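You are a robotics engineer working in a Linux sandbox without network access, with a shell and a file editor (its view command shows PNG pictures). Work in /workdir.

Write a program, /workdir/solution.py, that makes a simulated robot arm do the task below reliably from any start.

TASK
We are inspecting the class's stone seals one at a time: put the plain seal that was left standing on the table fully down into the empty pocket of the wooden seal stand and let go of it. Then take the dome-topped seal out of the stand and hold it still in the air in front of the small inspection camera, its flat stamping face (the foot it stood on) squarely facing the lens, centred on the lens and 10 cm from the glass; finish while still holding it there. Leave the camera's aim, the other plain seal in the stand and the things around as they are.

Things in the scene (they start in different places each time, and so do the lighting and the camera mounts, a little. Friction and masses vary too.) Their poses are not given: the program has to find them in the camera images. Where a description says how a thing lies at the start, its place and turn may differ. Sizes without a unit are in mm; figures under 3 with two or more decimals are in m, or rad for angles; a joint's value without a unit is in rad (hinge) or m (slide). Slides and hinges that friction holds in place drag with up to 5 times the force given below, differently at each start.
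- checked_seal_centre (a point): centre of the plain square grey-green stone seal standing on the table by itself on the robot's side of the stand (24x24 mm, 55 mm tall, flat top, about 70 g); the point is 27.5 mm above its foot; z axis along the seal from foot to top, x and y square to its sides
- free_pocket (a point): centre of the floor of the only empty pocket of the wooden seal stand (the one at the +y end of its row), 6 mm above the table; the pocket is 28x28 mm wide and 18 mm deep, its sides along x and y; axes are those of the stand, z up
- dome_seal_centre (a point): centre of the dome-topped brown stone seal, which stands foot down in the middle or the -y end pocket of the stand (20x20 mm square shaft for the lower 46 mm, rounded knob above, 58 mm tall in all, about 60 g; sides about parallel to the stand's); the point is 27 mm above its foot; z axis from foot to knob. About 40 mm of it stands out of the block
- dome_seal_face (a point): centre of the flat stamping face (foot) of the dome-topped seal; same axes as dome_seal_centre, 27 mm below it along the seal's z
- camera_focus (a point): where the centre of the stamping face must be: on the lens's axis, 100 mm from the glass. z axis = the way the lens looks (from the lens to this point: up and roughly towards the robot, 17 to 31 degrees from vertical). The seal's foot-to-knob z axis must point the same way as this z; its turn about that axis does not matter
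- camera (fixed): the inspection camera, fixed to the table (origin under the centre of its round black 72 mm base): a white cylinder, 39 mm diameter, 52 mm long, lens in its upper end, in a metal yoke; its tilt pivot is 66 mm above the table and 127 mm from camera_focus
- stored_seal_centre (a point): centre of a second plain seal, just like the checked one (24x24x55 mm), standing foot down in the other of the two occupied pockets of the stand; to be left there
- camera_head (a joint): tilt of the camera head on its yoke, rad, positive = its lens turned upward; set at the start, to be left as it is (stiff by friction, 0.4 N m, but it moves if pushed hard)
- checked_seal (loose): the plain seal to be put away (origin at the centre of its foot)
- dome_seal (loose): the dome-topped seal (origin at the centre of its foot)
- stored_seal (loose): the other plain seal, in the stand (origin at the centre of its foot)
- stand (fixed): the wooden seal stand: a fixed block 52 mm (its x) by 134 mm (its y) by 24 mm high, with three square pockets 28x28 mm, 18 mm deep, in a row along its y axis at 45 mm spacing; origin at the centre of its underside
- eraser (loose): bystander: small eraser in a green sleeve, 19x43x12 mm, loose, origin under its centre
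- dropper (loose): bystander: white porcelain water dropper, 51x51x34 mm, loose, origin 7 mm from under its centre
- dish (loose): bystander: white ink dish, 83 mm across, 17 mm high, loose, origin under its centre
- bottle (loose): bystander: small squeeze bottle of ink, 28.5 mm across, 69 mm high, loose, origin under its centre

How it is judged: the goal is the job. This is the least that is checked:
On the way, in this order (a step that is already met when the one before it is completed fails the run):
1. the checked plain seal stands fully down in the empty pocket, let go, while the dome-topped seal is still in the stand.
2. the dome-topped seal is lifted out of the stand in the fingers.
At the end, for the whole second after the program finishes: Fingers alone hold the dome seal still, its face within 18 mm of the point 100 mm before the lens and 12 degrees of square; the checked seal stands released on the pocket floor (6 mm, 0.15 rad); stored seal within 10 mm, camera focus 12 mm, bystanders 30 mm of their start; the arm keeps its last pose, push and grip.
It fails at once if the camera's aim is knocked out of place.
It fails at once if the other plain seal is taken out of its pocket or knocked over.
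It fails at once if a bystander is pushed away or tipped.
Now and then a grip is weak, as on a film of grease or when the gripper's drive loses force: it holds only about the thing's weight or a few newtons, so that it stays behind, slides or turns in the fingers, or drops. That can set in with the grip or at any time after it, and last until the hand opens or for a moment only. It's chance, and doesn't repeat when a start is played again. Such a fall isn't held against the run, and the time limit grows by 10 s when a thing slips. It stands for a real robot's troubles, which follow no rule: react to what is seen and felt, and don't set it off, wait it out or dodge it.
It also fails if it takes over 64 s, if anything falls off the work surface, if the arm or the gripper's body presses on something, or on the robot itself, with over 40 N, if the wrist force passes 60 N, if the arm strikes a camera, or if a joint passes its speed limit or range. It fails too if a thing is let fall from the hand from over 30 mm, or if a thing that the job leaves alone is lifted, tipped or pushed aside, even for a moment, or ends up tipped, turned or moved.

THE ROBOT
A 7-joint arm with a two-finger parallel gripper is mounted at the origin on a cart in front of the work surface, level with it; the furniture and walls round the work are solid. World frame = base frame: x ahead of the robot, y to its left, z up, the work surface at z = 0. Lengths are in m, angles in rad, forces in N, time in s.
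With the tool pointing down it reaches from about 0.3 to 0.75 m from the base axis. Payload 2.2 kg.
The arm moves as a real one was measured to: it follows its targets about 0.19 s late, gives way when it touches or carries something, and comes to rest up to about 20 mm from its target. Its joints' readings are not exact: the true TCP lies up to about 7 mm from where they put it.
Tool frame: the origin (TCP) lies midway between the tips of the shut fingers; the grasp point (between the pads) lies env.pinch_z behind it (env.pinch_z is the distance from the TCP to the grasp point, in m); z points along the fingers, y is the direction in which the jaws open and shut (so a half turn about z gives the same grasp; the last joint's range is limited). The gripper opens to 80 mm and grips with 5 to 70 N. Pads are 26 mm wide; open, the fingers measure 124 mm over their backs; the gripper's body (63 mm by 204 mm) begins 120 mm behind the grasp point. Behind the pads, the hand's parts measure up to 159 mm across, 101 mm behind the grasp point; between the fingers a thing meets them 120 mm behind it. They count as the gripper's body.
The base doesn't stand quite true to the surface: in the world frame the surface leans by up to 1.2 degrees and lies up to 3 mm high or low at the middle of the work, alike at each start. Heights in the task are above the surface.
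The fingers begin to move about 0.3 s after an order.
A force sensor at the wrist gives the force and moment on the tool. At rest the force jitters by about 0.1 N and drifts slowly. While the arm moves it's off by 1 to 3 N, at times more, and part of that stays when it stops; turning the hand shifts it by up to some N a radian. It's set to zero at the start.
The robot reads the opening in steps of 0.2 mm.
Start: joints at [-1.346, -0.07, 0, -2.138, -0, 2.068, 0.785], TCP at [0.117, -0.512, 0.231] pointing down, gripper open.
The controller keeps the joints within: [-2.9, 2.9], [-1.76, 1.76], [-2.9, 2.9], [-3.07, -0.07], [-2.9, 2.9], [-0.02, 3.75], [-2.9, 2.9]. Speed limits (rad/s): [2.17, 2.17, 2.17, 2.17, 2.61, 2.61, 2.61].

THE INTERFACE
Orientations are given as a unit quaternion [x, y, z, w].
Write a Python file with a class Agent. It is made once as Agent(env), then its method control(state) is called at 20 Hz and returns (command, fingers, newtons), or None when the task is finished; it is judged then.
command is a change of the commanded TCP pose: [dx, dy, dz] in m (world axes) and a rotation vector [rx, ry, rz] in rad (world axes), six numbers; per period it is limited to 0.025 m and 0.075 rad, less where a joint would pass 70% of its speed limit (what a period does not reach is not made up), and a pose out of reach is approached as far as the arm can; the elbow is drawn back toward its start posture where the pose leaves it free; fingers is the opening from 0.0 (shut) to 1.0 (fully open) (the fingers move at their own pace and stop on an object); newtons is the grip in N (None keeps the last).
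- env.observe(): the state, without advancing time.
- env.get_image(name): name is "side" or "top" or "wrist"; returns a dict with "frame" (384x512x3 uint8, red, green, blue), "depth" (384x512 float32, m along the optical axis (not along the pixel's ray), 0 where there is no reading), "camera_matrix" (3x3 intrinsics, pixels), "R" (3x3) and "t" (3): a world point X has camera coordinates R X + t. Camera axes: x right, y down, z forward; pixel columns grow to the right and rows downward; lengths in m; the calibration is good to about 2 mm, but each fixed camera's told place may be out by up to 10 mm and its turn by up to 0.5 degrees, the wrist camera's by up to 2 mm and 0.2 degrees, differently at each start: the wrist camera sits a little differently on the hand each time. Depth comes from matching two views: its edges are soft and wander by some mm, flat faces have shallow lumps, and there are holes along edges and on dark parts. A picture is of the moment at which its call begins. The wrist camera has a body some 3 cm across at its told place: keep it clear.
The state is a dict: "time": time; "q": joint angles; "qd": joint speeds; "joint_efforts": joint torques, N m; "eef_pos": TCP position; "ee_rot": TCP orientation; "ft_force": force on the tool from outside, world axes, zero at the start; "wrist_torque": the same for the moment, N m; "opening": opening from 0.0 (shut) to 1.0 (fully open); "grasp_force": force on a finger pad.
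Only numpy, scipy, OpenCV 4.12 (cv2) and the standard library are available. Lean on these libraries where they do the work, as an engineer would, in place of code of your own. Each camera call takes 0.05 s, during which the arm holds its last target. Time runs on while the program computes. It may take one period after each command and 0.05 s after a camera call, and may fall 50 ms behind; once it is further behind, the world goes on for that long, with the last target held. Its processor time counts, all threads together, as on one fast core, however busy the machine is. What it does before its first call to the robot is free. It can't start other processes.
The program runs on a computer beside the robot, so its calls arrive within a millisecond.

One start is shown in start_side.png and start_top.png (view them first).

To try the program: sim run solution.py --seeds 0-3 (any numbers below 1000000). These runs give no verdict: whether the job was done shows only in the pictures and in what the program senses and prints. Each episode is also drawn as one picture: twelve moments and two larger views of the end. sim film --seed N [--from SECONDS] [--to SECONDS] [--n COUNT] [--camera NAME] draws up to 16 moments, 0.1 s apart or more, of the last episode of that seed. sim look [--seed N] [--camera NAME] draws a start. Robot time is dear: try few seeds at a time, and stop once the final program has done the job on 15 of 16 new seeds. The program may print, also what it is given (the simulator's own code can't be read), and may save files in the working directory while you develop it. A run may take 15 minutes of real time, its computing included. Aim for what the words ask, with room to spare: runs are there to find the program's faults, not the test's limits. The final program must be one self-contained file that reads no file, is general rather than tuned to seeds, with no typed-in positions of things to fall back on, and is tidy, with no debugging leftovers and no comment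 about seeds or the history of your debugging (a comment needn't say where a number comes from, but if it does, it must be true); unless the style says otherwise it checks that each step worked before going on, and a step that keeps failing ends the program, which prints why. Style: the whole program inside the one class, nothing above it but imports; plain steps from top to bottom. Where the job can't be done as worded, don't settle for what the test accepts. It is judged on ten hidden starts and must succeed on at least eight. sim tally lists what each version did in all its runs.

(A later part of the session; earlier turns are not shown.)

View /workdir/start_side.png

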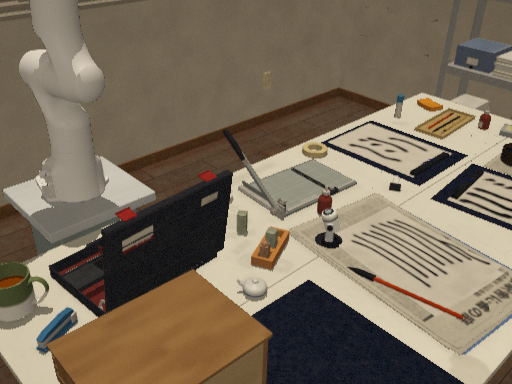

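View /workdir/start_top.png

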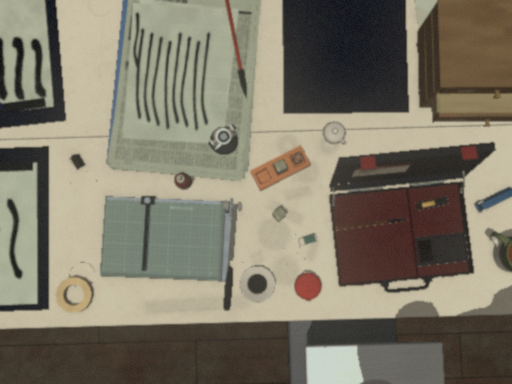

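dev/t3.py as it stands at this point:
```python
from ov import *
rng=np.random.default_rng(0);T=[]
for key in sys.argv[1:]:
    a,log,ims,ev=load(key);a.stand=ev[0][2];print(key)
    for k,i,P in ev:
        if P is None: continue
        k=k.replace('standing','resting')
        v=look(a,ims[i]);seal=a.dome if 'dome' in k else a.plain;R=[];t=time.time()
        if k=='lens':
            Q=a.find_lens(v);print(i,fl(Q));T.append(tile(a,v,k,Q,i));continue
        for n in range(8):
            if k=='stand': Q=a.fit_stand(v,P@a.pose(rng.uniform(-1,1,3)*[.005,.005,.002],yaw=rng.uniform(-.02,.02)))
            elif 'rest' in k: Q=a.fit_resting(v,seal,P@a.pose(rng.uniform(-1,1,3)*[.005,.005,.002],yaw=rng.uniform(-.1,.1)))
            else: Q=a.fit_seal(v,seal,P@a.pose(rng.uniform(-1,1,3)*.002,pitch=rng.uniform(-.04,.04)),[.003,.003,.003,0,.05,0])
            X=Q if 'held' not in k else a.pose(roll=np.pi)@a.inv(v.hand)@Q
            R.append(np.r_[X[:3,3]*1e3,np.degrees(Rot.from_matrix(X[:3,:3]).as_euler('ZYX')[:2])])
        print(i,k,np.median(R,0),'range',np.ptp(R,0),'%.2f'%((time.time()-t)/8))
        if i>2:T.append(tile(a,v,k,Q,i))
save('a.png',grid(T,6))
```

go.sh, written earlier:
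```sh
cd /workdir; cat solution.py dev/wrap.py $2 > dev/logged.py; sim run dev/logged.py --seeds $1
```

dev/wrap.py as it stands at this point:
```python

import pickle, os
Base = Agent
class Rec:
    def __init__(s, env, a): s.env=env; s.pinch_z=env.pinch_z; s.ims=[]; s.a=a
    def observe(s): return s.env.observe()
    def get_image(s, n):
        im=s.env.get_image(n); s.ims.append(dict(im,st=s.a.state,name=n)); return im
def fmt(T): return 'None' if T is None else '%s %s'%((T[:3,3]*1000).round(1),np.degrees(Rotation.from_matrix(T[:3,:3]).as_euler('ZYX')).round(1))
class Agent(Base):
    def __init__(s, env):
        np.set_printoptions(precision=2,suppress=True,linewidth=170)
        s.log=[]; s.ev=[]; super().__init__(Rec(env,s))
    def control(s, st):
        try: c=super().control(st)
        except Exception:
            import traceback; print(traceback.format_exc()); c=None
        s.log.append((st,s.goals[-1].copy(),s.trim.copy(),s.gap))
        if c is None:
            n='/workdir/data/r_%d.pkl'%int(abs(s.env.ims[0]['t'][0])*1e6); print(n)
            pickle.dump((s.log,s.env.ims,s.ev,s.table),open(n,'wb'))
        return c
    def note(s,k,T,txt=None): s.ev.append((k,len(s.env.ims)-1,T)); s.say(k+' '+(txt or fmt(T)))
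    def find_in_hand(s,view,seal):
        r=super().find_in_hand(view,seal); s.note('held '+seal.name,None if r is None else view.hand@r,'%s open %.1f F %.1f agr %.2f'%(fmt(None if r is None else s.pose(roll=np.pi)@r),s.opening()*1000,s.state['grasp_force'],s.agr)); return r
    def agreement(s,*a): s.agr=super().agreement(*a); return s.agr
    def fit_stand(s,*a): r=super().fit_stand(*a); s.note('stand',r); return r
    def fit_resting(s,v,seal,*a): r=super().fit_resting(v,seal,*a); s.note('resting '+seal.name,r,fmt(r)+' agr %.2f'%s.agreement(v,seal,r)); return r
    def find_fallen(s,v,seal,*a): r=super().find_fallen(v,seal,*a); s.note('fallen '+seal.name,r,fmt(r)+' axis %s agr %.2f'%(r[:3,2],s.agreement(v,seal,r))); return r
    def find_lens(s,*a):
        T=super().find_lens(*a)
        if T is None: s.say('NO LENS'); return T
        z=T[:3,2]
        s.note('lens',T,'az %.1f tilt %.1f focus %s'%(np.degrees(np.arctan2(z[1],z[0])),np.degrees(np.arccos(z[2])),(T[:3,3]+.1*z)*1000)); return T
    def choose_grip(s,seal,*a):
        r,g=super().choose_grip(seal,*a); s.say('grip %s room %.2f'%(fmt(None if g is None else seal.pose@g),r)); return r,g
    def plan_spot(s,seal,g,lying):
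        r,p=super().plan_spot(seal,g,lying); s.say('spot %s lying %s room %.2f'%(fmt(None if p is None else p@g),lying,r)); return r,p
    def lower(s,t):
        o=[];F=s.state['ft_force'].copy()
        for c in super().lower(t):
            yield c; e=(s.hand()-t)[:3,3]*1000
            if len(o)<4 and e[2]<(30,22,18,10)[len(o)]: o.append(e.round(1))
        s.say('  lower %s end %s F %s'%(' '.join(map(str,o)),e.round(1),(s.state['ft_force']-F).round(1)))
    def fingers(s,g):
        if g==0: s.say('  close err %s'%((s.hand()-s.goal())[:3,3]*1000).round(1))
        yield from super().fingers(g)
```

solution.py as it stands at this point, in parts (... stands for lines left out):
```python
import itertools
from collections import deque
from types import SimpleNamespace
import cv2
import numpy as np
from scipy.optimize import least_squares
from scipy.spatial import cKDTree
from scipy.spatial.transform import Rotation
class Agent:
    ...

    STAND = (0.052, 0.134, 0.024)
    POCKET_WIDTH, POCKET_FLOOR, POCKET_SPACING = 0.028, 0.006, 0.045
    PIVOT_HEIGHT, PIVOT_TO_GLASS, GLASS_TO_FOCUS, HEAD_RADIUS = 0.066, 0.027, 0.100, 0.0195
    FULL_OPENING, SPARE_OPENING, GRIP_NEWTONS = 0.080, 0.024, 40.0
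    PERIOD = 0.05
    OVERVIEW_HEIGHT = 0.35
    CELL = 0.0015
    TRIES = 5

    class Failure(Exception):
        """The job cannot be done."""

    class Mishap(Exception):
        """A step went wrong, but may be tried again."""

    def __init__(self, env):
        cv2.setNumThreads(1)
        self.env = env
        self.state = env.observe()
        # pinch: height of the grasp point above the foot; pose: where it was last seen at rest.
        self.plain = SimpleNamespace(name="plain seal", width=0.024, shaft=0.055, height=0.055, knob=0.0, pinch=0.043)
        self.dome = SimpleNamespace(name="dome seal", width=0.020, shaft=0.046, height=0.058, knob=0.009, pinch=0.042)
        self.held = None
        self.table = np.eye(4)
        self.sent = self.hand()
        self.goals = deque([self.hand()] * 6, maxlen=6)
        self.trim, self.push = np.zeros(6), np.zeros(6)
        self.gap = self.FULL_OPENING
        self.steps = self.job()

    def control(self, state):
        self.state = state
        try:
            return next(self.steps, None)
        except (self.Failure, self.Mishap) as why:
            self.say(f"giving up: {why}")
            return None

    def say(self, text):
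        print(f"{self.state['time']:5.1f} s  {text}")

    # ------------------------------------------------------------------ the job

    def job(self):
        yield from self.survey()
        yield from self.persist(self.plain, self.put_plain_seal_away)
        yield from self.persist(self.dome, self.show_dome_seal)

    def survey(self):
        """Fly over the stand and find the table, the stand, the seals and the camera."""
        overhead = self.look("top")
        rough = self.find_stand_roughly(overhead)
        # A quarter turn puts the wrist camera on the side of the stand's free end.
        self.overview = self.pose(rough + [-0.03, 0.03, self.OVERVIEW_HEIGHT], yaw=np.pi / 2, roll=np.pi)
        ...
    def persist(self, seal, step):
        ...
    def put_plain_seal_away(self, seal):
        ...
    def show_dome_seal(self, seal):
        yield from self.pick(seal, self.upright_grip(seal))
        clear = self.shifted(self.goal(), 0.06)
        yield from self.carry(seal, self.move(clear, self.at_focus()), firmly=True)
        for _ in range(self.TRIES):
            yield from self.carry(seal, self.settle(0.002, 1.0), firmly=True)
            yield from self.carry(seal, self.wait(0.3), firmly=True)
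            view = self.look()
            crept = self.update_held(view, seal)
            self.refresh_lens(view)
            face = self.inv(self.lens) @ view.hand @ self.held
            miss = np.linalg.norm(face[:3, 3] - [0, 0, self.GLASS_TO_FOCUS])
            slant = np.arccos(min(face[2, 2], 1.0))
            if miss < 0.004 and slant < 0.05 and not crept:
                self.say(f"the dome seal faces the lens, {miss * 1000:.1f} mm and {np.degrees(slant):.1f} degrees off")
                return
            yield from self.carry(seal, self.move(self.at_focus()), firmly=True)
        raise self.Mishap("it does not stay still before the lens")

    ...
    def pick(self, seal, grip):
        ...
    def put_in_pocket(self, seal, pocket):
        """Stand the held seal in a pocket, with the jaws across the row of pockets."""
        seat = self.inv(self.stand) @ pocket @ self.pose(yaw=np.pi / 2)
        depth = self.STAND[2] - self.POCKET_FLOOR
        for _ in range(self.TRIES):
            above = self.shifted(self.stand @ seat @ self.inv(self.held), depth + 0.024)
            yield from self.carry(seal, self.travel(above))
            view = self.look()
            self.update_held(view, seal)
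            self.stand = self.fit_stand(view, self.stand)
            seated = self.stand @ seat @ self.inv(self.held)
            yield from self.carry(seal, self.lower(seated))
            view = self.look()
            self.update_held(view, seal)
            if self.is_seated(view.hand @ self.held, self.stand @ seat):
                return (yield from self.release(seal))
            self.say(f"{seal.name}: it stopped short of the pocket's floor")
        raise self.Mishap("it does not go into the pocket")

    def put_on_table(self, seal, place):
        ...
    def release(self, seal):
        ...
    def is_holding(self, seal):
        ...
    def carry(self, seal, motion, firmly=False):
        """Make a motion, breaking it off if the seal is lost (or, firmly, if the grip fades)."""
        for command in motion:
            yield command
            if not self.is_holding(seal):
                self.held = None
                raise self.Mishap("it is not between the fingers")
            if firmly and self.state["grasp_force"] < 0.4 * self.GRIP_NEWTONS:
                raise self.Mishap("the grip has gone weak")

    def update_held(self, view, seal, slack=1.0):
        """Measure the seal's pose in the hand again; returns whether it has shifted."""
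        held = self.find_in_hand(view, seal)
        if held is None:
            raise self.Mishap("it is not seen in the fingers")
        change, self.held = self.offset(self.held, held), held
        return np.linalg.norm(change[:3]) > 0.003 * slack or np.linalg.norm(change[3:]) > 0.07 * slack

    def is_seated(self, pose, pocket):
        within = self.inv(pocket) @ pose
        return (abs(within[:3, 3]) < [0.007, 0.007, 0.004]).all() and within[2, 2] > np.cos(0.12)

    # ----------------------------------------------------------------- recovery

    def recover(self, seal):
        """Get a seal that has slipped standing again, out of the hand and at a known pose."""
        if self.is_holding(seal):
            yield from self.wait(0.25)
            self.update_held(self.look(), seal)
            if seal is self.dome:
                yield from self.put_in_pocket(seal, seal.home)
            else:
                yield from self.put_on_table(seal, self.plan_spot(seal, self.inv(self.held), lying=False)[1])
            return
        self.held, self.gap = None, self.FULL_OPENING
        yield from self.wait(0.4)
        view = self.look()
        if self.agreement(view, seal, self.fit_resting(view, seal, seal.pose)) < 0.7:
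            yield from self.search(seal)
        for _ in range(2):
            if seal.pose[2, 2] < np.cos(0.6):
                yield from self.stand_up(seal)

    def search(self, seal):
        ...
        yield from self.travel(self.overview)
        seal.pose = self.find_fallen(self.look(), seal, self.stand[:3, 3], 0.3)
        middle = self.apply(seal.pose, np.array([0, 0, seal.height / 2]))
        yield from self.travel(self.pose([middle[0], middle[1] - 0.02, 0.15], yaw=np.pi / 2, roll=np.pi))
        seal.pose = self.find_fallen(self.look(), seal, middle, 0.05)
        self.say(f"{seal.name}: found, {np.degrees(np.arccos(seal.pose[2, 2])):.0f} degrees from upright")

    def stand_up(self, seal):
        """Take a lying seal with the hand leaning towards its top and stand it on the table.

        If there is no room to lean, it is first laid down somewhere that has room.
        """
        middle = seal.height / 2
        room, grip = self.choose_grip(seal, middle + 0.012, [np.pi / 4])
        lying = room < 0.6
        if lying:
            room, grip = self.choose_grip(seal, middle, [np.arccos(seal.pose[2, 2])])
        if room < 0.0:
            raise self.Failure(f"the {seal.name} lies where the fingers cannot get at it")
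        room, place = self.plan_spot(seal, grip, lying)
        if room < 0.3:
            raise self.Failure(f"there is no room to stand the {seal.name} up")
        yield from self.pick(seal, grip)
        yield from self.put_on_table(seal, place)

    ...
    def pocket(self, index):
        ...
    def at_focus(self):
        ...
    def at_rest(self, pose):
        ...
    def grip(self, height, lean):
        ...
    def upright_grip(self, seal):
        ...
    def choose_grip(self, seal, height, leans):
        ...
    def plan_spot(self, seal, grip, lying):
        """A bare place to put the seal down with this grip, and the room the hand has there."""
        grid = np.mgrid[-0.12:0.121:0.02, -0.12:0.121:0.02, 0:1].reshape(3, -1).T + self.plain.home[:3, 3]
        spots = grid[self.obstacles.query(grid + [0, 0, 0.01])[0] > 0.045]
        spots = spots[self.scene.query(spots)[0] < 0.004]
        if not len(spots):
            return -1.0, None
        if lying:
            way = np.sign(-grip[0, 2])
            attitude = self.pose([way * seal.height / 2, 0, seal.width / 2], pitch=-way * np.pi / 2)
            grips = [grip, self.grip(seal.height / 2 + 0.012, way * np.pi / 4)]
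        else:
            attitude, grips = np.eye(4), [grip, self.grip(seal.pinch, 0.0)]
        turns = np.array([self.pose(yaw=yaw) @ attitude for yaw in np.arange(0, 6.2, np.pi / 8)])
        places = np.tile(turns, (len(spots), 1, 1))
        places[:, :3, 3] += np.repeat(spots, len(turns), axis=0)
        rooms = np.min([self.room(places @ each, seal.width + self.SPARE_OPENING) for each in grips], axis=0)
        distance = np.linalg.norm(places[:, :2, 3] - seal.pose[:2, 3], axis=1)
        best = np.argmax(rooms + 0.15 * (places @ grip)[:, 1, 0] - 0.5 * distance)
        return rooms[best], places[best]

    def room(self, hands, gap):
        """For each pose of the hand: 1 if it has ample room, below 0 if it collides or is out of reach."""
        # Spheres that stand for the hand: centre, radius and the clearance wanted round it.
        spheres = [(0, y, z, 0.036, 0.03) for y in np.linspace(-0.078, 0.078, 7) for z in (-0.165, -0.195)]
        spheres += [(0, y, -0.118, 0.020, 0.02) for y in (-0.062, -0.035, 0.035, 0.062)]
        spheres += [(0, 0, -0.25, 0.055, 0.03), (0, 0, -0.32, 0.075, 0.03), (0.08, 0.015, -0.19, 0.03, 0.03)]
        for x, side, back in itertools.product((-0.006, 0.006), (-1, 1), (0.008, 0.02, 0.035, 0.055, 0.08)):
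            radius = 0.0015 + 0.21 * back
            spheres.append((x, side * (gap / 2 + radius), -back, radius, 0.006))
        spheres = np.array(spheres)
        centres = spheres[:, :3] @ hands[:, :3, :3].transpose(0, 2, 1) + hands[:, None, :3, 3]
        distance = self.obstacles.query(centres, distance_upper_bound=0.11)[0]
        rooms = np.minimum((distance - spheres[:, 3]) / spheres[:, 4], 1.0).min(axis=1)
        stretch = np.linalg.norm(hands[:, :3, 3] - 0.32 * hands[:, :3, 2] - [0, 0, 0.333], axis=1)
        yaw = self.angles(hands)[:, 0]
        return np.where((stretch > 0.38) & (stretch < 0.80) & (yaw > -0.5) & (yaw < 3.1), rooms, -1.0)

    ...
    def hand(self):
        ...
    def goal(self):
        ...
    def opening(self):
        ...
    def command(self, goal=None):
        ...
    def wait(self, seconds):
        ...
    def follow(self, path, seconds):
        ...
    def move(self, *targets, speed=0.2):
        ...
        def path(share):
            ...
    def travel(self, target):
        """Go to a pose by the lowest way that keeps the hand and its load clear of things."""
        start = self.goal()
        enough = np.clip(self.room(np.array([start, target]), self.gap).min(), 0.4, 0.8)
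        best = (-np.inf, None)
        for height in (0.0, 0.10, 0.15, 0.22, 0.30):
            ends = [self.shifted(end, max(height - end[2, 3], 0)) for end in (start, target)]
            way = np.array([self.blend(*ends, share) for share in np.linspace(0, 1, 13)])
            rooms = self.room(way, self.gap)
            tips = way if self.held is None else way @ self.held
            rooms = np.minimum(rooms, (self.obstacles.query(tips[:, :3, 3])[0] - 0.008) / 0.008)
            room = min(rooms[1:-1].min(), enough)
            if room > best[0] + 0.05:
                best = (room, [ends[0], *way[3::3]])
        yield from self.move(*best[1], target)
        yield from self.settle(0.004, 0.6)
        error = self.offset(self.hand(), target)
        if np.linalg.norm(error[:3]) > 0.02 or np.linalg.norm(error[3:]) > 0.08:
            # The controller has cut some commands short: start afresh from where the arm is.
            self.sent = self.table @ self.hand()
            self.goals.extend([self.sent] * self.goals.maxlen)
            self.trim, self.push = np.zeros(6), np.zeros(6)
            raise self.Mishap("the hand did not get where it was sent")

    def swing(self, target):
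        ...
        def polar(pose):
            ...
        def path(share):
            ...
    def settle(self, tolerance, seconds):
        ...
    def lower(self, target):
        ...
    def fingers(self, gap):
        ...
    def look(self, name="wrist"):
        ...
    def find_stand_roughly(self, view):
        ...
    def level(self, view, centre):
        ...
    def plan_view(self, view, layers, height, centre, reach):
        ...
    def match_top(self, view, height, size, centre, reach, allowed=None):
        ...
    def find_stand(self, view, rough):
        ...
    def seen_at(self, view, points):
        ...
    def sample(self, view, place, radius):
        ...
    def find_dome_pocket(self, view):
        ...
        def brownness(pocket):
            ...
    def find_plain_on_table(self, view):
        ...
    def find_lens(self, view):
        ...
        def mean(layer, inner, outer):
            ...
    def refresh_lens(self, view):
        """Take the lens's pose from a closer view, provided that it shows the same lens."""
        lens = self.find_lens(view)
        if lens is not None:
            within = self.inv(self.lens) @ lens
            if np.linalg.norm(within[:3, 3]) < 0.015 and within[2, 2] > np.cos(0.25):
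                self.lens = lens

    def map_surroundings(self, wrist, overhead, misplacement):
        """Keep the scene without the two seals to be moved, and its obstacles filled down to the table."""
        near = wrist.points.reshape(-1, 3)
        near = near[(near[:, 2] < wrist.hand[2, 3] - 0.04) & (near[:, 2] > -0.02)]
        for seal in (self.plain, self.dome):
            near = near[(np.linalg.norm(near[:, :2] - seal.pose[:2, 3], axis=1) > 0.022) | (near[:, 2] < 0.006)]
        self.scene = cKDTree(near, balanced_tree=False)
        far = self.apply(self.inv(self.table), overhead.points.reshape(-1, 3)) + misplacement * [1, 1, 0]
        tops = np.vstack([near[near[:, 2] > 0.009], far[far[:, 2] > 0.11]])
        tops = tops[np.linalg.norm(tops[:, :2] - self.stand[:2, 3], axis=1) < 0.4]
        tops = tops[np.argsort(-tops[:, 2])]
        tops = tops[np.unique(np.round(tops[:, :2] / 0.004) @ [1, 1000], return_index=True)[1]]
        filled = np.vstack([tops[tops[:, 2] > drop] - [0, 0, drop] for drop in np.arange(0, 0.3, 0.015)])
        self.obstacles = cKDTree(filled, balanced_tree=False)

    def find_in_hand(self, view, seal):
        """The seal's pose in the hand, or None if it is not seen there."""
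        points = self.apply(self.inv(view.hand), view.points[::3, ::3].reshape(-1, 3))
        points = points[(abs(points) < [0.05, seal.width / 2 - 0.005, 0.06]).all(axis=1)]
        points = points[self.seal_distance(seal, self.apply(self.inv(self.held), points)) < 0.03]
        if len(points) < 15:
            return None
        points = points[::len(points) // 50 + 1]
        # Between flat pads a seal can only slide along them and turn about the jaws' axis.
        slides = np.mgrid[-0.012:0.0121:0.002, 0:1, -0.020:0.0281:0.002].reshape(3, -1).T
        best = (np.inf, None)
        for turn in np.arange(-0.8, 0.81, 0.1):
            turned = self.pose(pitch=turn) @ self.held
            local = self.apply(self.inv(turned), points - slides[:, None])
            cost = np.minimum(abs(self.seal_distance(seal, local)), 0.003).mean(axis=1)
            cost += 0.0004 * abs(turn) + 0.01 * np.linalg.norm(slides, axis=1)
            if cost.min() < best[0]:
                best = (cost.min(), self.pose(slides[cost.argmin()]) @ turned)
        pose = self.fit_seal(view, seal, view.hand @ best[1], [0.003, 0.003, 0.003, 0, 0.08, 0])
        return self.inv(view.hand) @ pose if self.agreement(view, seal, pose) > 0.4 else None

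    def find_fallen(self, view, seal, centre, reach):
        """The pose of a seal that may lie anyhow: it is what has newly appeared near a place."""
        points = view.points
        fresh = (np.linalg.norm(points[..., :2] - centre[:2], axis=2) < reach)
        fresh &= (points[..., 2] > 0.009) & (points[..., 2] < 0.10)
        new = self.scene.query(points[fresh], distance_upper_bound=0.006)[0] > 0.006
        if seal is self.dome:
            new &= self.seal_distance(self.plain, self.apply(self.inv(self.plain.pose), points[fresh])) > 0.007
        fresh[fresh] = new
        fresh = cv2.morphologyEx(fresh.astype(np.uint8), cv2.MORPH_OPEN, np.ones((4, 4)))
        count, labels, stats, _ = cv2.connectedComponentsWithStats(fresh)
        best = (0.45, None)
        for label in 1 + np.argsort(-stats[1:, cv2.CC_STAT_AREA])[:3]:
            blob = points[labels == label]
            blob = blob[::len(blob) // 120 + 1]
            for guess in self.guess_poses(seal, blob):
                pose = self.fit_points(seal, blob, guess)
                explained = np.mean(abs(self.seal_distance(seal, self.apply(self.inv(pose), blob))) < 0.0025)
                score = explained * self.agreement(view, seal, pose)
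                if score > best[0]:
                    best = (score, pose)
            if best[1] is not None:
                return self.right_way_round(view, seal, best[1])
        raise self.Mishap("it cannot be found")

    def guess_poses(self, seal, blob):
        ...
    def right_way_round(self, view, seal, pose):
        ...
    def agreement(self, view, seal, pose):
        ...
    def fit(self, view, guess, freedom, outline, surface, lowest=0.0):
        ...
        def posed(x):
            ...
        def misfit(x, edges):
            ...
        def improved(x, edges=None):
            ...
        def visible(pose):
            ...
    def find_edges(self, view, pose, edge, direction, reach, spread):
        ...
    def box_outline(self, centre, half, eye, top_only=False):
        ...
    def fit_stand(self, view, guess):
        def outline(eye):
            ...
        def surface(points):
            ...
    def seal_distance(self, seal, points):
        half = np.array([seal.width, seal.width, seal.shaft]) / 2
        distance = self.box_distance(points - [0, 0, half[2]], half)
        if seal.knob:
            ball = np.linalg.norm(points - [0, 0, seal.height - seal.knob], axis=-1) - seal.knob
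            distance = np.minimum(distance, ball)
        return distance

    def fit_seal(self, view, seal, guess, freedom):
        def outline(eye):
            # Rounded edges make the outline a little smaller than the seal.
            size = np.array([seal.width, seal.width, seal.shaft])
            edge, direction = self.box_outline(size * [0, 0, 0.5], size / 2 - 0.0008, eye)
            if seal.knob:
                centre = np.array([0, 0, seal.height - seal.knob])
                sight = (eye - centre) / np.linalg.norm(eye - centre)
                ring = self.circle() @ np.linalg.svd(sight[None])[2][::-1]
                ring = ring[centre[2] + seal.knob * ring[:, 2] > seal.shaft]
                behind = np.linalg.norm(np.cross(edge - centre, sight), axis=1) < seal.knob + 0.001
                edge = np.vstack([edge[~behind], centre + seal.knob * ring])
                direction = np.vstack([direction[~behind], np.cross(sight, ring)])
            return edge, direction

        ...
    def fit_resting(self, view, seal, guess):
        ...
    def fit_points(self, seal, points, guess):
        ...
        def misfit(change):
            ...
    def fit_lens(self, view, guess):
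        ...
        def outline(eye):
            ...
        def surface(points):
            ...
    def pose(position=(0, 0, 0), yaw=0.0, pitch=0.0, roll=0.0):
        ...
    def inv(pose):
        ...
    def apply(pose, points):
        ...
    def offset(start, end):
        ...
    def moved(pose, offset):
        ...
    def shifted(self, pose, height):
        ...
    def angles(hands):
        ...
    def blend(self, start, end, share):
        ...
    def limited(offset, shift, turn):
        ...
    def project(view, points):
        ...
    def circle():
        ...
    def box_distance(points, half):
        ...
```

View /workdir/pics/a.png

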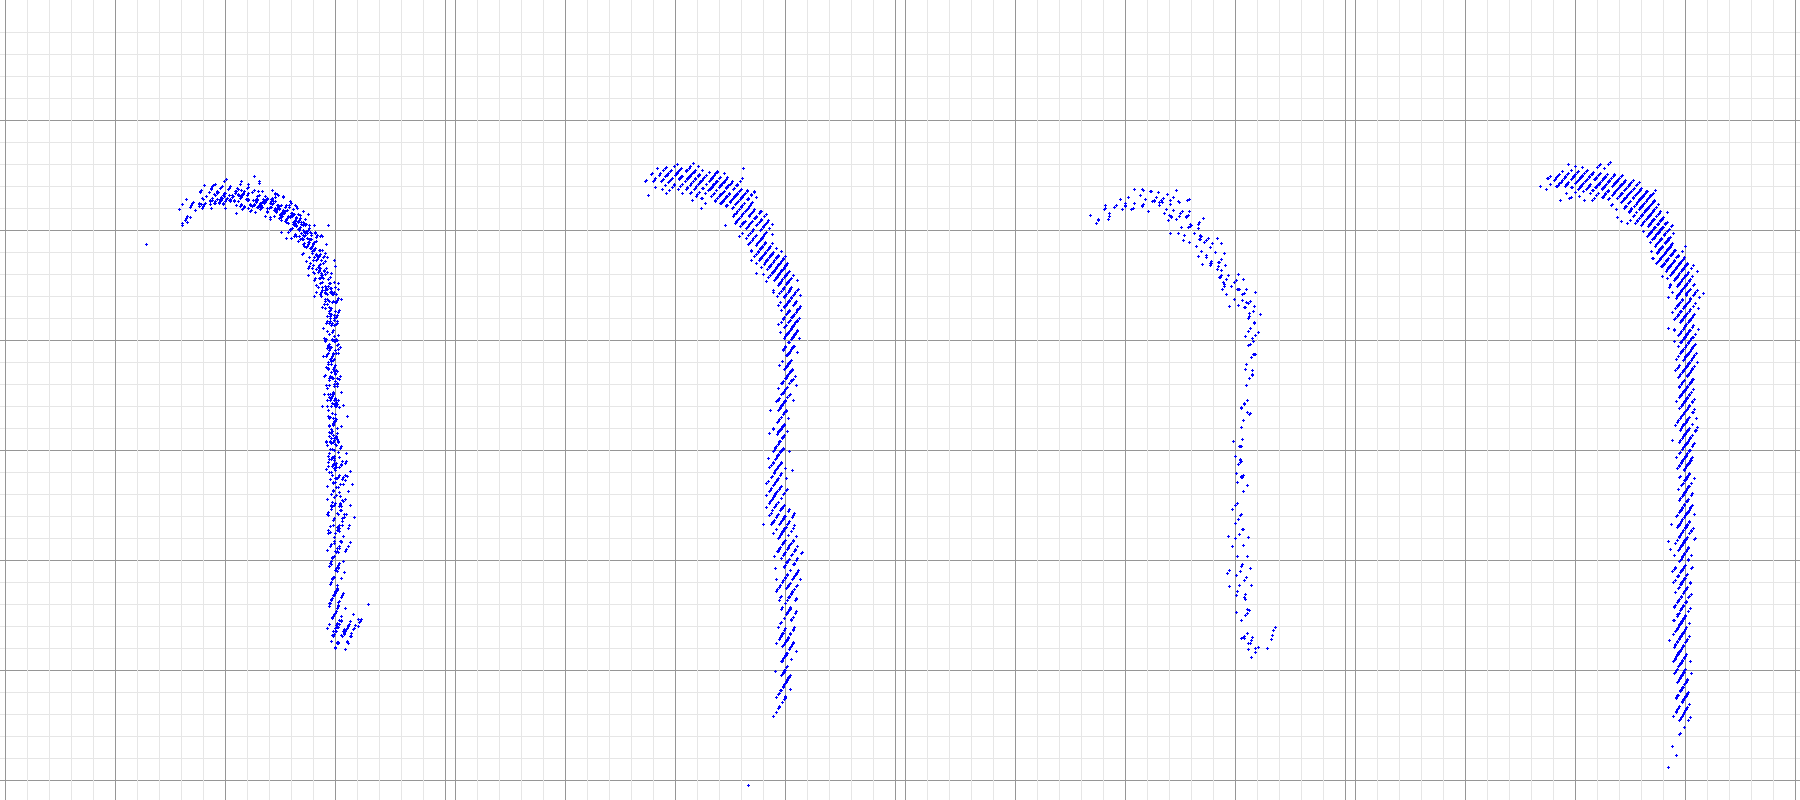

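```bash
cd /workdir; python3 - <<'E'
s=open('solution.py').read()
def sub(a,b,new):
    global s
    i=s.index(a);j=s.index(b,i);s=s[:i]+new+s[j:]
def rep(a,b):
    global s
    assert a in s,a
    s=s.replace(a,b)
sub("            if seal.knob:\n                centre","            return edge, direction",'''            if seal.knob:
                sight = (eye - [0, 0, seal.shaft]) / np.linalg.norm(eye - [0, 0, seal.shaft])
                beside = np.linalg.norm(np.cross(edge - [0, 0, seal.shaft], sight), axis=1) > seal.knob
                keep = beside | ((edge - [0, 0, seal.shaft]) @ sight > -0.002)
                edge, direction = edge[keep], direction[keep]
''')
rep("points - [0, 0, seal.height - seal.knob], axis=-1)","points - [0, 0, seal.shaft], axis=-1)")
rep("        # pinch: height","        # knob: radius of the dome as the depth pictures show it; pinch: height")
rep(" above the foot; pose: where it was last seen at rest."," above the foot.")
sub("    def map_surroundings","    def find_in_hand",'''    def map_surroundings(self, wrist, overhead, misplacement):
        """Chart the heights of all things but the two seals that are to be moved.

        The chart is in the stand's frame, so it gains from each closer look at the stand.
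        """
        near = wrist.points.reshape(-1, 3)
        near = near[near[:, 2] < wrist.hand[2, 3] - 0.04]
        for seal in (self.plain, self.dome):
            near = near[self.seal_distance(seal, self.apply(self.inv(seal.pose), near)) > 0.007]
        far = self.apply(self.inv(self.table), overhead.points.reshape(-1, 3)) + misplacement * [1, 1, 0]
        points = np.vstack([near, far[far[:, 2] > 0.11]])
        self.chart = np.zeros((self.CHART_CELLS, self.CHART_CELLS), np.float32)
        np.maximum.at(self.chart, self.chart_cell(points), points[:, 2])
        self.chart[[0, -1]] = self.chart[:, [0, -1]] = 0
        cells = np.argwhere(self.chart > 0.009)
        tops = np.c_[(cells - self.CHART_CELLS // 2) * self.CHART_STEP, self.chart[tuple(cells.T)]]
        solid = np.vstack([tops[tops[:, 2] > drop] - [0, 0, drop] for drop in np.arange(0, 0.3, 0.012)])
        self.obstacles = cKDTree(solid, balanced_tree=False)

    def chart_cell(self, points):
        cells = self.apply(self.inv(self.stand), points)[:, :2] / self.CHART_STEP + self.CHART_CELLS // 2
        return tuple(np.round(cells).clip(0, self.CHART_CELLS - 1).astype(int).T)

    def highest_near(self, points, radius):
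        """The greatest charted height within a radius of each point."""
        size = 2 * round(radius / self.CHART_STEP) + 1
        disc = cv2.getStructuringElement(cv2.MORPH_ELLIPSE, (size, size))
        return cv2.dilate(self.chart, disc)[self.chart_cell(points)]

    def distance_to_things(self, points):
        return self.obstacles.query(self.apply(self.inv(self.stand), points), distance_upper_bound=0.11)[0]

''')
rep("    CELL = 0.0015\n","    CELL = 0.0015\n    CHART_STEP, CHART_CELLS = 0.004, 201\n")
rep('''        spots = grid[self.obstacles.query(grid + [0, 0, 0.01])[0] > 0.045]
        spots = spots[self.scene.query(spots)[0] < 0.004]
''','''        spots = grid[self.highest_near(grid, 0.044) < 0.009]
''')
rep('''        distance = self.obstacles.query(centres, distance_upper_bound=0.11)[0]
        rooms = np.minimum((distance - spheres''','''        rooms = np.minimum((self.distance_to_things(centres) - spheres''')
rep("self.obstacles.query(tips[:, :3, 3])[0]","self.distance_to_things(tips[:, :3, 3])")
sub("    def find_fallen","        fresh = cv2.morph",'''    def find_fallen(self, view, seal, centre, reach):
        """The pose of a seal that may lie anyhow near a place, or None: it is what the chart lacks."""
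        points = view.points
        fresh = np.linalg.norm(points[..., :2] - centre[:2], axis=2) < reach
        fresh &= (points[..., 2] > 0.009) & (points[..., 2] < 0.10)
        new = points[fresh][:, 2] > self.highest_near(points[fresh], 0.008) + 0.007
        if seal is self.dome:
            new &= self.seal_distance(self.plain, self.apply(self.inv(self.plain.pose), points[fresh])) > 0.008
        fresh[fresh] = new
''')
rep('''cv2.MORPH_OPEN, np.ones((4, 4)))
        count, labels''','''cv2.MORPH_OPEN, np.ones((5, 5)))
        _, labels''')
rep('''                return self.right_way_round(view, seal, best[1])
        raise self.Mishap("it cannot be found")''','''                return self.right_way_round(view, seal, best[1])
        return None''')
sub("        self.held, self.gap = None, self.FULL_OPENING","    def stand_up",'''        self.held = None
        yield from self.fingers(seal.width + self.SPARE_OPENING)
        view = self.look()
        seal.pose = self.fit_resting(view, seal, seal.pose)
        if self.agreement(view, seal, seal.pose) < 0.8:
            yield from self.search(seal)
        for _ in range(2):
            if seal.pose[2, 2] < np.cos(0.6):
                yield from self.stand_up(seal)

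    def search(self, seal):
        """Find a fallen seal under the hand, or failing that anywhere in sight from high up."""
        self.gap = self.FULL_OPENING
        pose = yield from self.look_for(seal, self.hand()[:3, 3], 0.12)
        if pose is None:
            yield from self.travel(self.overview)
            pose = self.find_fallen(self.look(), seal, self.stand[:3, 3], 0.35)
            if pose is not None:
                pose = yield from self.look_for(seal, self.apply(pose, np.array([0, 0, seal.height / 2])), 0.06)
        if pose is None:
            raise self.Mishap("it cannot be found")
        seal.pose = pose
        self.say(f"{seal.name}: found, {np.degrees(np.arccos(pose[2, 2])):.0f} degrees from upright")

    def look_for(self, seal, place, reach):
        """Look down on a place from just short of it, so that the fingers do not hide it."""
        yield from self.travel(self.pose([place[0], place[1] - 0.01, 0.17], yaw=np.pi / 2, roll=np.pi))
        view = self.look()
        self.stand = self.fit_stand(view, self.stand)
        return self.find_fallen(view, seal, place, reach)

''')
rep('''        for _ in range(self.TRIES):
            above = self''','''        # If the foot keeps catching on the rim, the aim is nudged a little each way.
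        for nudge in ((0, 0), (0, 0), (0.002, 0), (-0.002, 0), (0, 0.002), (0, -0.002)):
            above = self''')
rep("seated = self.stand @ seat @ self.inv(self.held)","seated = self.stand @ seat @ self.pose([*nudge, 0]) @ self.inv(self.held)")
rep('''        raise self.Mishap("it does not go into the pocket")''','''        raise self.Failure(f"the {seal.name} does not go into its pocket")''')
open('solution.py','w').write(s)
w=open('dev/wrap.py').read()
w=w.replace("if c is None:\n","if c is None or (st['time']>62 and len(s.log)%100==0):\n")
w=w.replace("s.note('fallen '+seal.name,r,fmt(r)+","s.note('fallen '+seal.name,r,'None' if r is None else fmt(r)+")
open('dev/wrap.py','w').write(w)
E
cd dev; python3 t3.py 257309 243283 | grep dome
cat > drop.py <<'E'

Logged=Agent
class Agent(Logged):
    """Test harness: opens the fingers once, at a random moment of a carry."""
    dropped=False; until=-1; t0=None
    def control(s,st):
        c=super().control(st)
        if c is None: return c
        if not hasattr(s,'rng') and s.env.ims:
            s.rng=np.random.default_rng(int(abs(s.env.ims[0]['t'][0])*1e6)+SALT); s.delay=s.rng.uniform(*DELAY)
        seal=getattr(s,WHICH)
        if not s.dropped and s.is_holding(seal) and abs(s.opening()-seal.width+.0025)<.0015 and (WHICH=='plain' or s.plain.pose[2,3]>.003 and s.is_seated(s.plain.pose,s.pocket(1))):
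            s.t0=s.t0 or st['time']
            if st['time']-s.t0>s.delay: s.dropped=True; s.until=st['time']+.3; s.say('FORCED DROP')
        elif not s.dropped: s.t0=None
        if st['time']<s.until: return c[0],(seal.width+.002)/.08,c[2]
        return c
E
(cat drop.py; echo "WHICH='dome';DELAY=(1.5,3.0);SALT=0") > d_dome.py; (cat drop.py; echo "WHICH='plain';DELAY=(1.4,2.0);SALT=0") > d_plain.py
bash go.sh 4-5 dev/d_dome.py;  bash go.sh 6-7 dev/d_plain.py
```

```text
2 resting dome seal [510.3  142.15   3.75 -20.23   0.  ] range [0.5  0.37 0.26 2.48 0.  ] 0.04
8 resting dome seal [508.97 144.31   6.29  67.64   0.  ] range [0.78 0.33 0.07 4.33 0.  ] 0.05
9 resting dome seal [509.77 143.94   6.19  65.26   0.  ] range [0.68 0.36 0.09 3.87 0.  ] 0.04
10 resting dome seal [510.17 144.09   6.54  66.51   0.  ] range [0.75 0.32 0.11 4.53 0.  ] 0.04
11 resting dome seal [510.03 144.19   6.54  66.55   0.  ] range [0.7  0.38 0.21 4.15 0.  ] 0.04
12 held dome seal [  9.99  -1.35 -20.87  -0.   -14.05] range [2.11 0.26 0.36 0.   2.76] 0.04
13 held dome seal [  9.48  -1.91 -21.13  -0.   -13.54] range [0.07 0.05 0.23 0.   0.15] 0.04
14 held dome seal [  9.67  -1.84 -21.22   0.   -13.69] range [0.61 0.05 1.14 0.   2.18] 0.05
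2 resting dome seal [488.37 157.45   3.6  -28.94   0.  ] range [0.49 2.72 1.53 3.95 0.  ] 0.04
8 resting dome seal [489.54 160.78   5.6   57.07   0.  ] range [0.81 0.68 0.23 7.56 0.  ] 0.04
9 held dome seal [  9.31  -1.19 -21.37   0.   -13.01] range [0.52 0.15 1.15 0.   1.81] 0.04
10 held dome seal [  9.85  -1.21 -21.26   0.   -13.61] range [0.09 0.03 0.13 0.   0.18] 0.04
11 held dome seal [  9.58  -1.19 -21.31   0.   -13.41] range [0.1  0.05 0.22 0.   0.13] 0.04
12 held dome seal [  9.76  -1.18 -21.27   0.   -13.52] range [0.12 0.09 0.26 0.   0.19] 0.04
seed 4: ran (25.23 s, 0.33 s of it while the program computed)
  peaks (forces smoothed over 0.04 s; joint_speed as a share of its limit): {'wrist_N': 6.59, 'joint_speed': 0.41}
  printed:
      4.1 s  stand [558.3 206.8  -0. ] [-1.1  0.   0. ]
      4.1 s  resting dome seal [557.3 162.8   3.7] [2.7 0.  0. ] agr 0.99
      4.1 s  resting plain seal [381.  181.9  -0.2] [47.8  0.   0. ] agr 0.96
      4.1 s  lens az -148.5 tilt 20.1 focus [653.78 288.69 185.  ]
      4.1 s  grip [381.  181.9  23.9] [ 47.8   0.  180. ] room 1.00
      6.3 s  resting plain seal [380.  186.9   0.9] [45.  0.  0.] agr 1.00
      7.7 s    close err [-0.5 -1.  -1. ]
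      9.6 s  held plain seal [  1.2  -1.3 -22.6] [-0.  -0.1 -0. ] open 21.9 F 40.0 agr 1.00
     11.1 s  held plain seal [  1.3  -1.2 -22.9] [-0.  -0.2 -0. ] open 21.9 F 40.0 agr 0.98
     11.1 s  stand [558.9 211.    1.9] [-1.1  0.   0. ]
     13.7 s    lower [-3.7  0.5 29.6] [-1.2 -2.3 21.3] [-0.7  1.2 17.5] [ 1.  -0.9  9.3] end [2.4 0.4 0.5] F [-1.5 -0.8  5.5]
     13.7 s  held plain seal [  1.9  -1.3 -22.6] [-0.  -0.8 -0. ] open 21.9 F 40.0 agr 1.00
     15.3 s  resting plain seal [561.5 255.6   8.1] [85.3  0.   0. ] agr 1.00
     15.3 s  the plain seal stands in its pocket
     15.3 s  grip [557.4 160.6  27. ] [ 92.7   6.9 180. ] room 0.89
     16.5 s  resting dome seal [558.2 166.    6.3] [88.  0.  0.] agr 1.00
     17.8 s    close err [0.2 0.4 1. ]
     19.7 s  held dome seal [  5.   -1.1 -23.4] [-0.  -6.2  0. ] open 17.6 F 40.0 agr 0.99
     20.5 s  FORCED DROP
     20.8 s  dome seal: the grip has gone weak
     21.1 s  held dome seal None open 22.0 F 0.0 agr 0.99
     21.1 s  dome seal: it is not seen in the fingers
     21.4 s  held dome seal [-0.6  0.3  1.7] [-0.   2.2 -0. ] open 2.4 F 0.0 agr 0.70
     21.5 s  dome seal: it is not between the fingers
     22.5 s  resting dome seal [558.2 166.    6.3] [88.  0.  0.] agr 0.00
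     23.7 s  stand [558.5 209.3   2.3] [-1.2  0.   0. ]
     23.7 s  fallen dome seal [639.5 298.   17.5] [ 24.5  82.9 -79.1] axis [-0.24  0.97  0.02] agr 1.00
     23.7 s  dome seal: found, 89 degrees from upright
     23.7 s  grip [632.8 329.9   9.7] [ 96.9  43.2 170.4] room -0.13
     23.7 s  grip [634.3 326.6   4. ] [103.5  -0.  173. ] room -1.44
     23.7 s  giving up: the dome seal lies where the fingers cannot get at it
    /workdir/data/r_249925.pkl
seed 5: ran (27.19 s, 0.24 s of it while the program computed)
  peaks (forces smoothed over 0.04 s; joint_speed as a share of its limit): {'wrist_N': 5.62, 'joint_speed': 0.46}
  printed:
      4.1 s  stand [524.3 231.4  -0.6] [-8.3  0.   0. ]
      4.1 s  resting dome seal [523.6 232.    3.3] [-6.3  0.   0. ] agr 1.00
      4.1 s  resting plain seal [414.4 190.6  -0.4] [53.1  0.   0. ] agr 1.00
      4.1 s  lens az -161.1 tilt 26.5 focus [592.   330.06 178.6 ]
      4.1 s  grip [414.4 190.6  23.7] [ 53.1   0.  180. ] room 1.00
      6.2 s  resting plain seal [414.8 192.4  -1.1] [51.9  0.   0. ] agr 1.00
      7.5 s    close err [-1.5 -0.2 -1. ]
      9.4 s  held plain seal [  0.3  -1.5 -23.2] [ 0.  -0.1  0. ] open 21.9 F 40.0 agr 1.00
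     11.0 s  held plain seal [  0.5  -1.4 -23.3] [ 0.  -1.1 -0. ] open 21.9 F 40.0 agr 1.00
     11.0 s  stand [524.7 234.8  -0.2] [-8.1  0.   0. ]
     13.7 s    lower [-1.4 -3.  29. ] [-2.1  1.  21.4] [ 1.  -1.5 17.1] [0.6 0.9 9.8] end [2.  0.1 0.2] F [-0.8 -1.4  5.2]
     13.7 s  held plain seal [ -1.7  -1.2 -22.9] [ 0.   2.1 -0. ] open 21.9 F 40.0 agr 0.98
     15.3 s  resting plain seal [532.8 279.3   6.3] [78.8  0.   0. ] agr 1.00
     15.3 s  the plain seal stands in its pocket
     15.3 s  grip [523.6 232.   26.4] [ 83.7   0.  180. ] room 1.00
     16.5 s  resting dome seal [525.9 235.6   3.5] [73.2  0.   0. ] agr 1.00
     18.3 s    close err [ 0.  -1.2  0.7]
     20.4 s  held dome seal [  1.6  -2.  -22.8] [0.  0.5 0. ] open 17.6 F 28.1 agr 0.96
     22.2 s  FORCED DROP
     22.6 s  dome seal: the grip has gone weak
     22.8 s  held dome seal None open 22.0 F 0.0 agr 0.96
     22.8 s  dome seal: it is not seen in the fingers
     23.1 s  held dome seal [1.  0.1 3.2] [0.  1.5 0. ] open 0.7 F 0.0 agr 0.67
     23.2 s  dome seal: it is not between the fingers
     24.2 s  resting dome seal [525.9 235.6   3.5] [73.2  0.   0. ] agr 0.00
     25.8 s  stand [525.  234.    0.5] [-8.3  0.   0. ]
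     25.8 s  fallen dome seal [585.7 319.8  16.5] [41.8 86.7 86. ] axis [ 0.72 -0.7   0.  ] agr 1.00
     25.8 s  dome seal: found, 90 degrees from upright
     25.8 s  grip [610.1 296.6   9.3] [139.1 -44.7 175.3] room 0.44
     25.8 s  grip [607.  300.1   4. ] [ -44.2   -0.  -176.7] room -1.00
     25.8 s  giving up: the dome seal lies where the fingers cannot get at it
    /workdir/data/r_248438.pkl
seed 4 drawn, picture: /workdir/pics/film_21_4.png
seed 5 drawn, picture: /workdir/pics/film_21_5.png
2 run
seed 6: ran (20.23 s, 0.28 s of it while the program computed)
  peaks (forces smoothed over 0.04 s; joint_speed as a share of its limit): {'wrist_N': 12.48, 'joint_speed': 0.5}
  printed:
      4.1 s  stand [600.5 189.8   0.1] [-25.8   0.    0. ]
      4.1 s  resting dome seal [602.6 190.1   4.4] [-27.4   0.    0. ] agr 1.00
      4.1 s  resting plain seal [407.7 143.3   1.3] [48.7  0.   0. ] agr 0.99
      4.1 s  lens az -152.1 tilt 28.3 focus [601.22 315.69 176.98]
      4.1 s  grip [407.7 143.3  25.4] [ 48.7   0.  180. ] room 1.00
      6.4 s  resting plain seal [406.8 148.    1.5] [48.3  0.   0. ] agr 1.00
      7.7 s    close err [-1.3  0.2 -0.9]
      9.6 s  held plain seal [  1.3  -1.9 -22.5] [-0.  -1.2 -0. ] open 21.7 F 40.0 agr 1.00
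     10.2 s  FORCED DROP
     11.0 s  plain seal: it is not between the fingers
     12.1 s  resting plain seal [406.8 148.    1.5] [48.3  0.   0. ] agr 0.00
     13.6 s  stand [600.7 193.1   1.9] [-25.6   0.    0. ]
     13.6 s  fallen plain seal [598.4 199.4   4.6] [59.5 -8.9 13.2] axis [ 0.12 -0.24  0.96] agr 0.83
     13.6 s  plain seal: found, 16 degrees from upright
     13.6 s  grip [600.2 191.5  27.6] [  61.1   -2.2 -167. ] room 0.28
     15.3 s  resting plain seal [594.  199.5   5.8] [55.8 -8.  13.7] agr 0.81
     17.1 s    close err [ 3.5 -1.  -1.9]
     18.0 s  plain seal: it is not between the fingers
     18.9 s  resting plain seal [592.2 203.5   5.5] [58.2 -8.6 13.4] agr 0.84
     18.9 s  grip [592.8 193.7  28.5] [  61.4    4.8 -166.7] room -0.12
     18.9 s  giving up: there is no room to grip the plain seal
    /workdir/data/r_217607.pkl
seed 7: ran (25.82 s, 0.33 s of it while the program computed)
  peaks (forces smoothed over 0.04 s; joint_speed as a share of its limit): {'wrist_N': 7.83, 'joint_speed': 0.51}
  printed:
    /workdir/dev/logged.py:185: UserWarning: Gimbal lock detected. Setting third angle to zero since it is not possible to uniquely determine all angles.
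      seal.pose = self.fit_resting(view, seal, self.at_rest(seal.pose))
    /workdir/dev/logged.py:229: UserWarning: Gimbal lock detected. Setting third angle to zero since it is not possible to uniquely determine all angles.
      seal.pose = self.fit_resting(view, seal, seal.pose)
      4.1 s  stand [546.6 216.4  -0.5] [-13.2   0.    0. ]
      4.1 s  resting dome seal [547.  216.3   3.1] [-8.  0.  0.] agr 0.95
      4.1 s  resting plain seal [414.9 254.7  -1.1] [22.9  0.   0. ] agr 0.89
      4.1 s  lens az -157.5 tilt 21.5 focus [608.93 346.61 182.93]
      4.1 s  grip [414.9 254.7  23. ] [112.9   0.  180. ] room 1.00
      6.2 s  resting plain seal [415.3 259.6  -1.6] [110.1   0.    0. ] agr 1.00
      7.8 s    close err [-0.9 -0.1 -0.9]
      9.8 s  held plain seal [  2.2  -0.9 -22.6] [-0.   0.3 -0. ] open 21.9 F 29.3 agr 0.98
     10.2 s  FORCED DROP
     10.9 s  plain seal: it is not between the fingers
     12.1 s  resting plain seal [422.2 263.5   1.9] [113.   0.   0.] agr 0.17
     13.1 s  stand [547.  219.3  -1.3] [-13.2   0.    0. ]
     13.1 s  fallen plain seal [460.4 277.8  11. ] [39.4 87.8 54.7] axis [ 0.96 -0.26  0.02] agr 1.00
     13.1 s  plain seal: found, 89 degrees from upright
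     13.1 s  grip [494.9 268.5   7.9] [166.5 -43.7 177.6] room 0.63
     13.1 s  spot [471.3 233.2  34.6] [ 22.5  45.  180. ] lying False room 1.00
     16.1 s  resting plain seal [463.1 280.6   8.4] [-140.6  -87.8  -54.7] agr 1.00
     18.0 s    close err [-1.1  0.3  6.5]
     19.9 s  held plain seal [ 23.6  -0.8 -27.6] [ -0. -46.   0.] open 19.1 F 40.0 agr 0.87
     22.3 s    lower [-2.1 -0.6 29.2] [-3.1 -0.5 21.8] [-2.7 -0.2 17.7] [-1.2  0.5  9.4] end [0.7 0.9 7.8] F [-0.9 -0.8  3.8]
     23.9 s  resting plain seal [464.3 281.1   9.3] [165.5 -90.    0. ] agr 1.00
     23.9 s  plain seal: it slid in the fingers as it was lifted
     24.5 s  resting plain seal [464.3 281.1   9.5] [165.6 -90.    0. ] agr 1.00
     24.5 s  grip [500.3 271.8   7.2] [165.6 -45.  180. ] room -0.06
     24.5 s  grip [490.9 274.2   4. ] [165.6  -0.  180. ] room -0.21
     24.5 s  giving up: the plain seal lies where the fingers cannot get at it
    /workdir/data/r_220648.pkl
seed 6 drawn, picture: /workdir/pics/film_23_6.png
seed 7 drawn, picture: /workdir/pics/film_23_7.png
2 run
```

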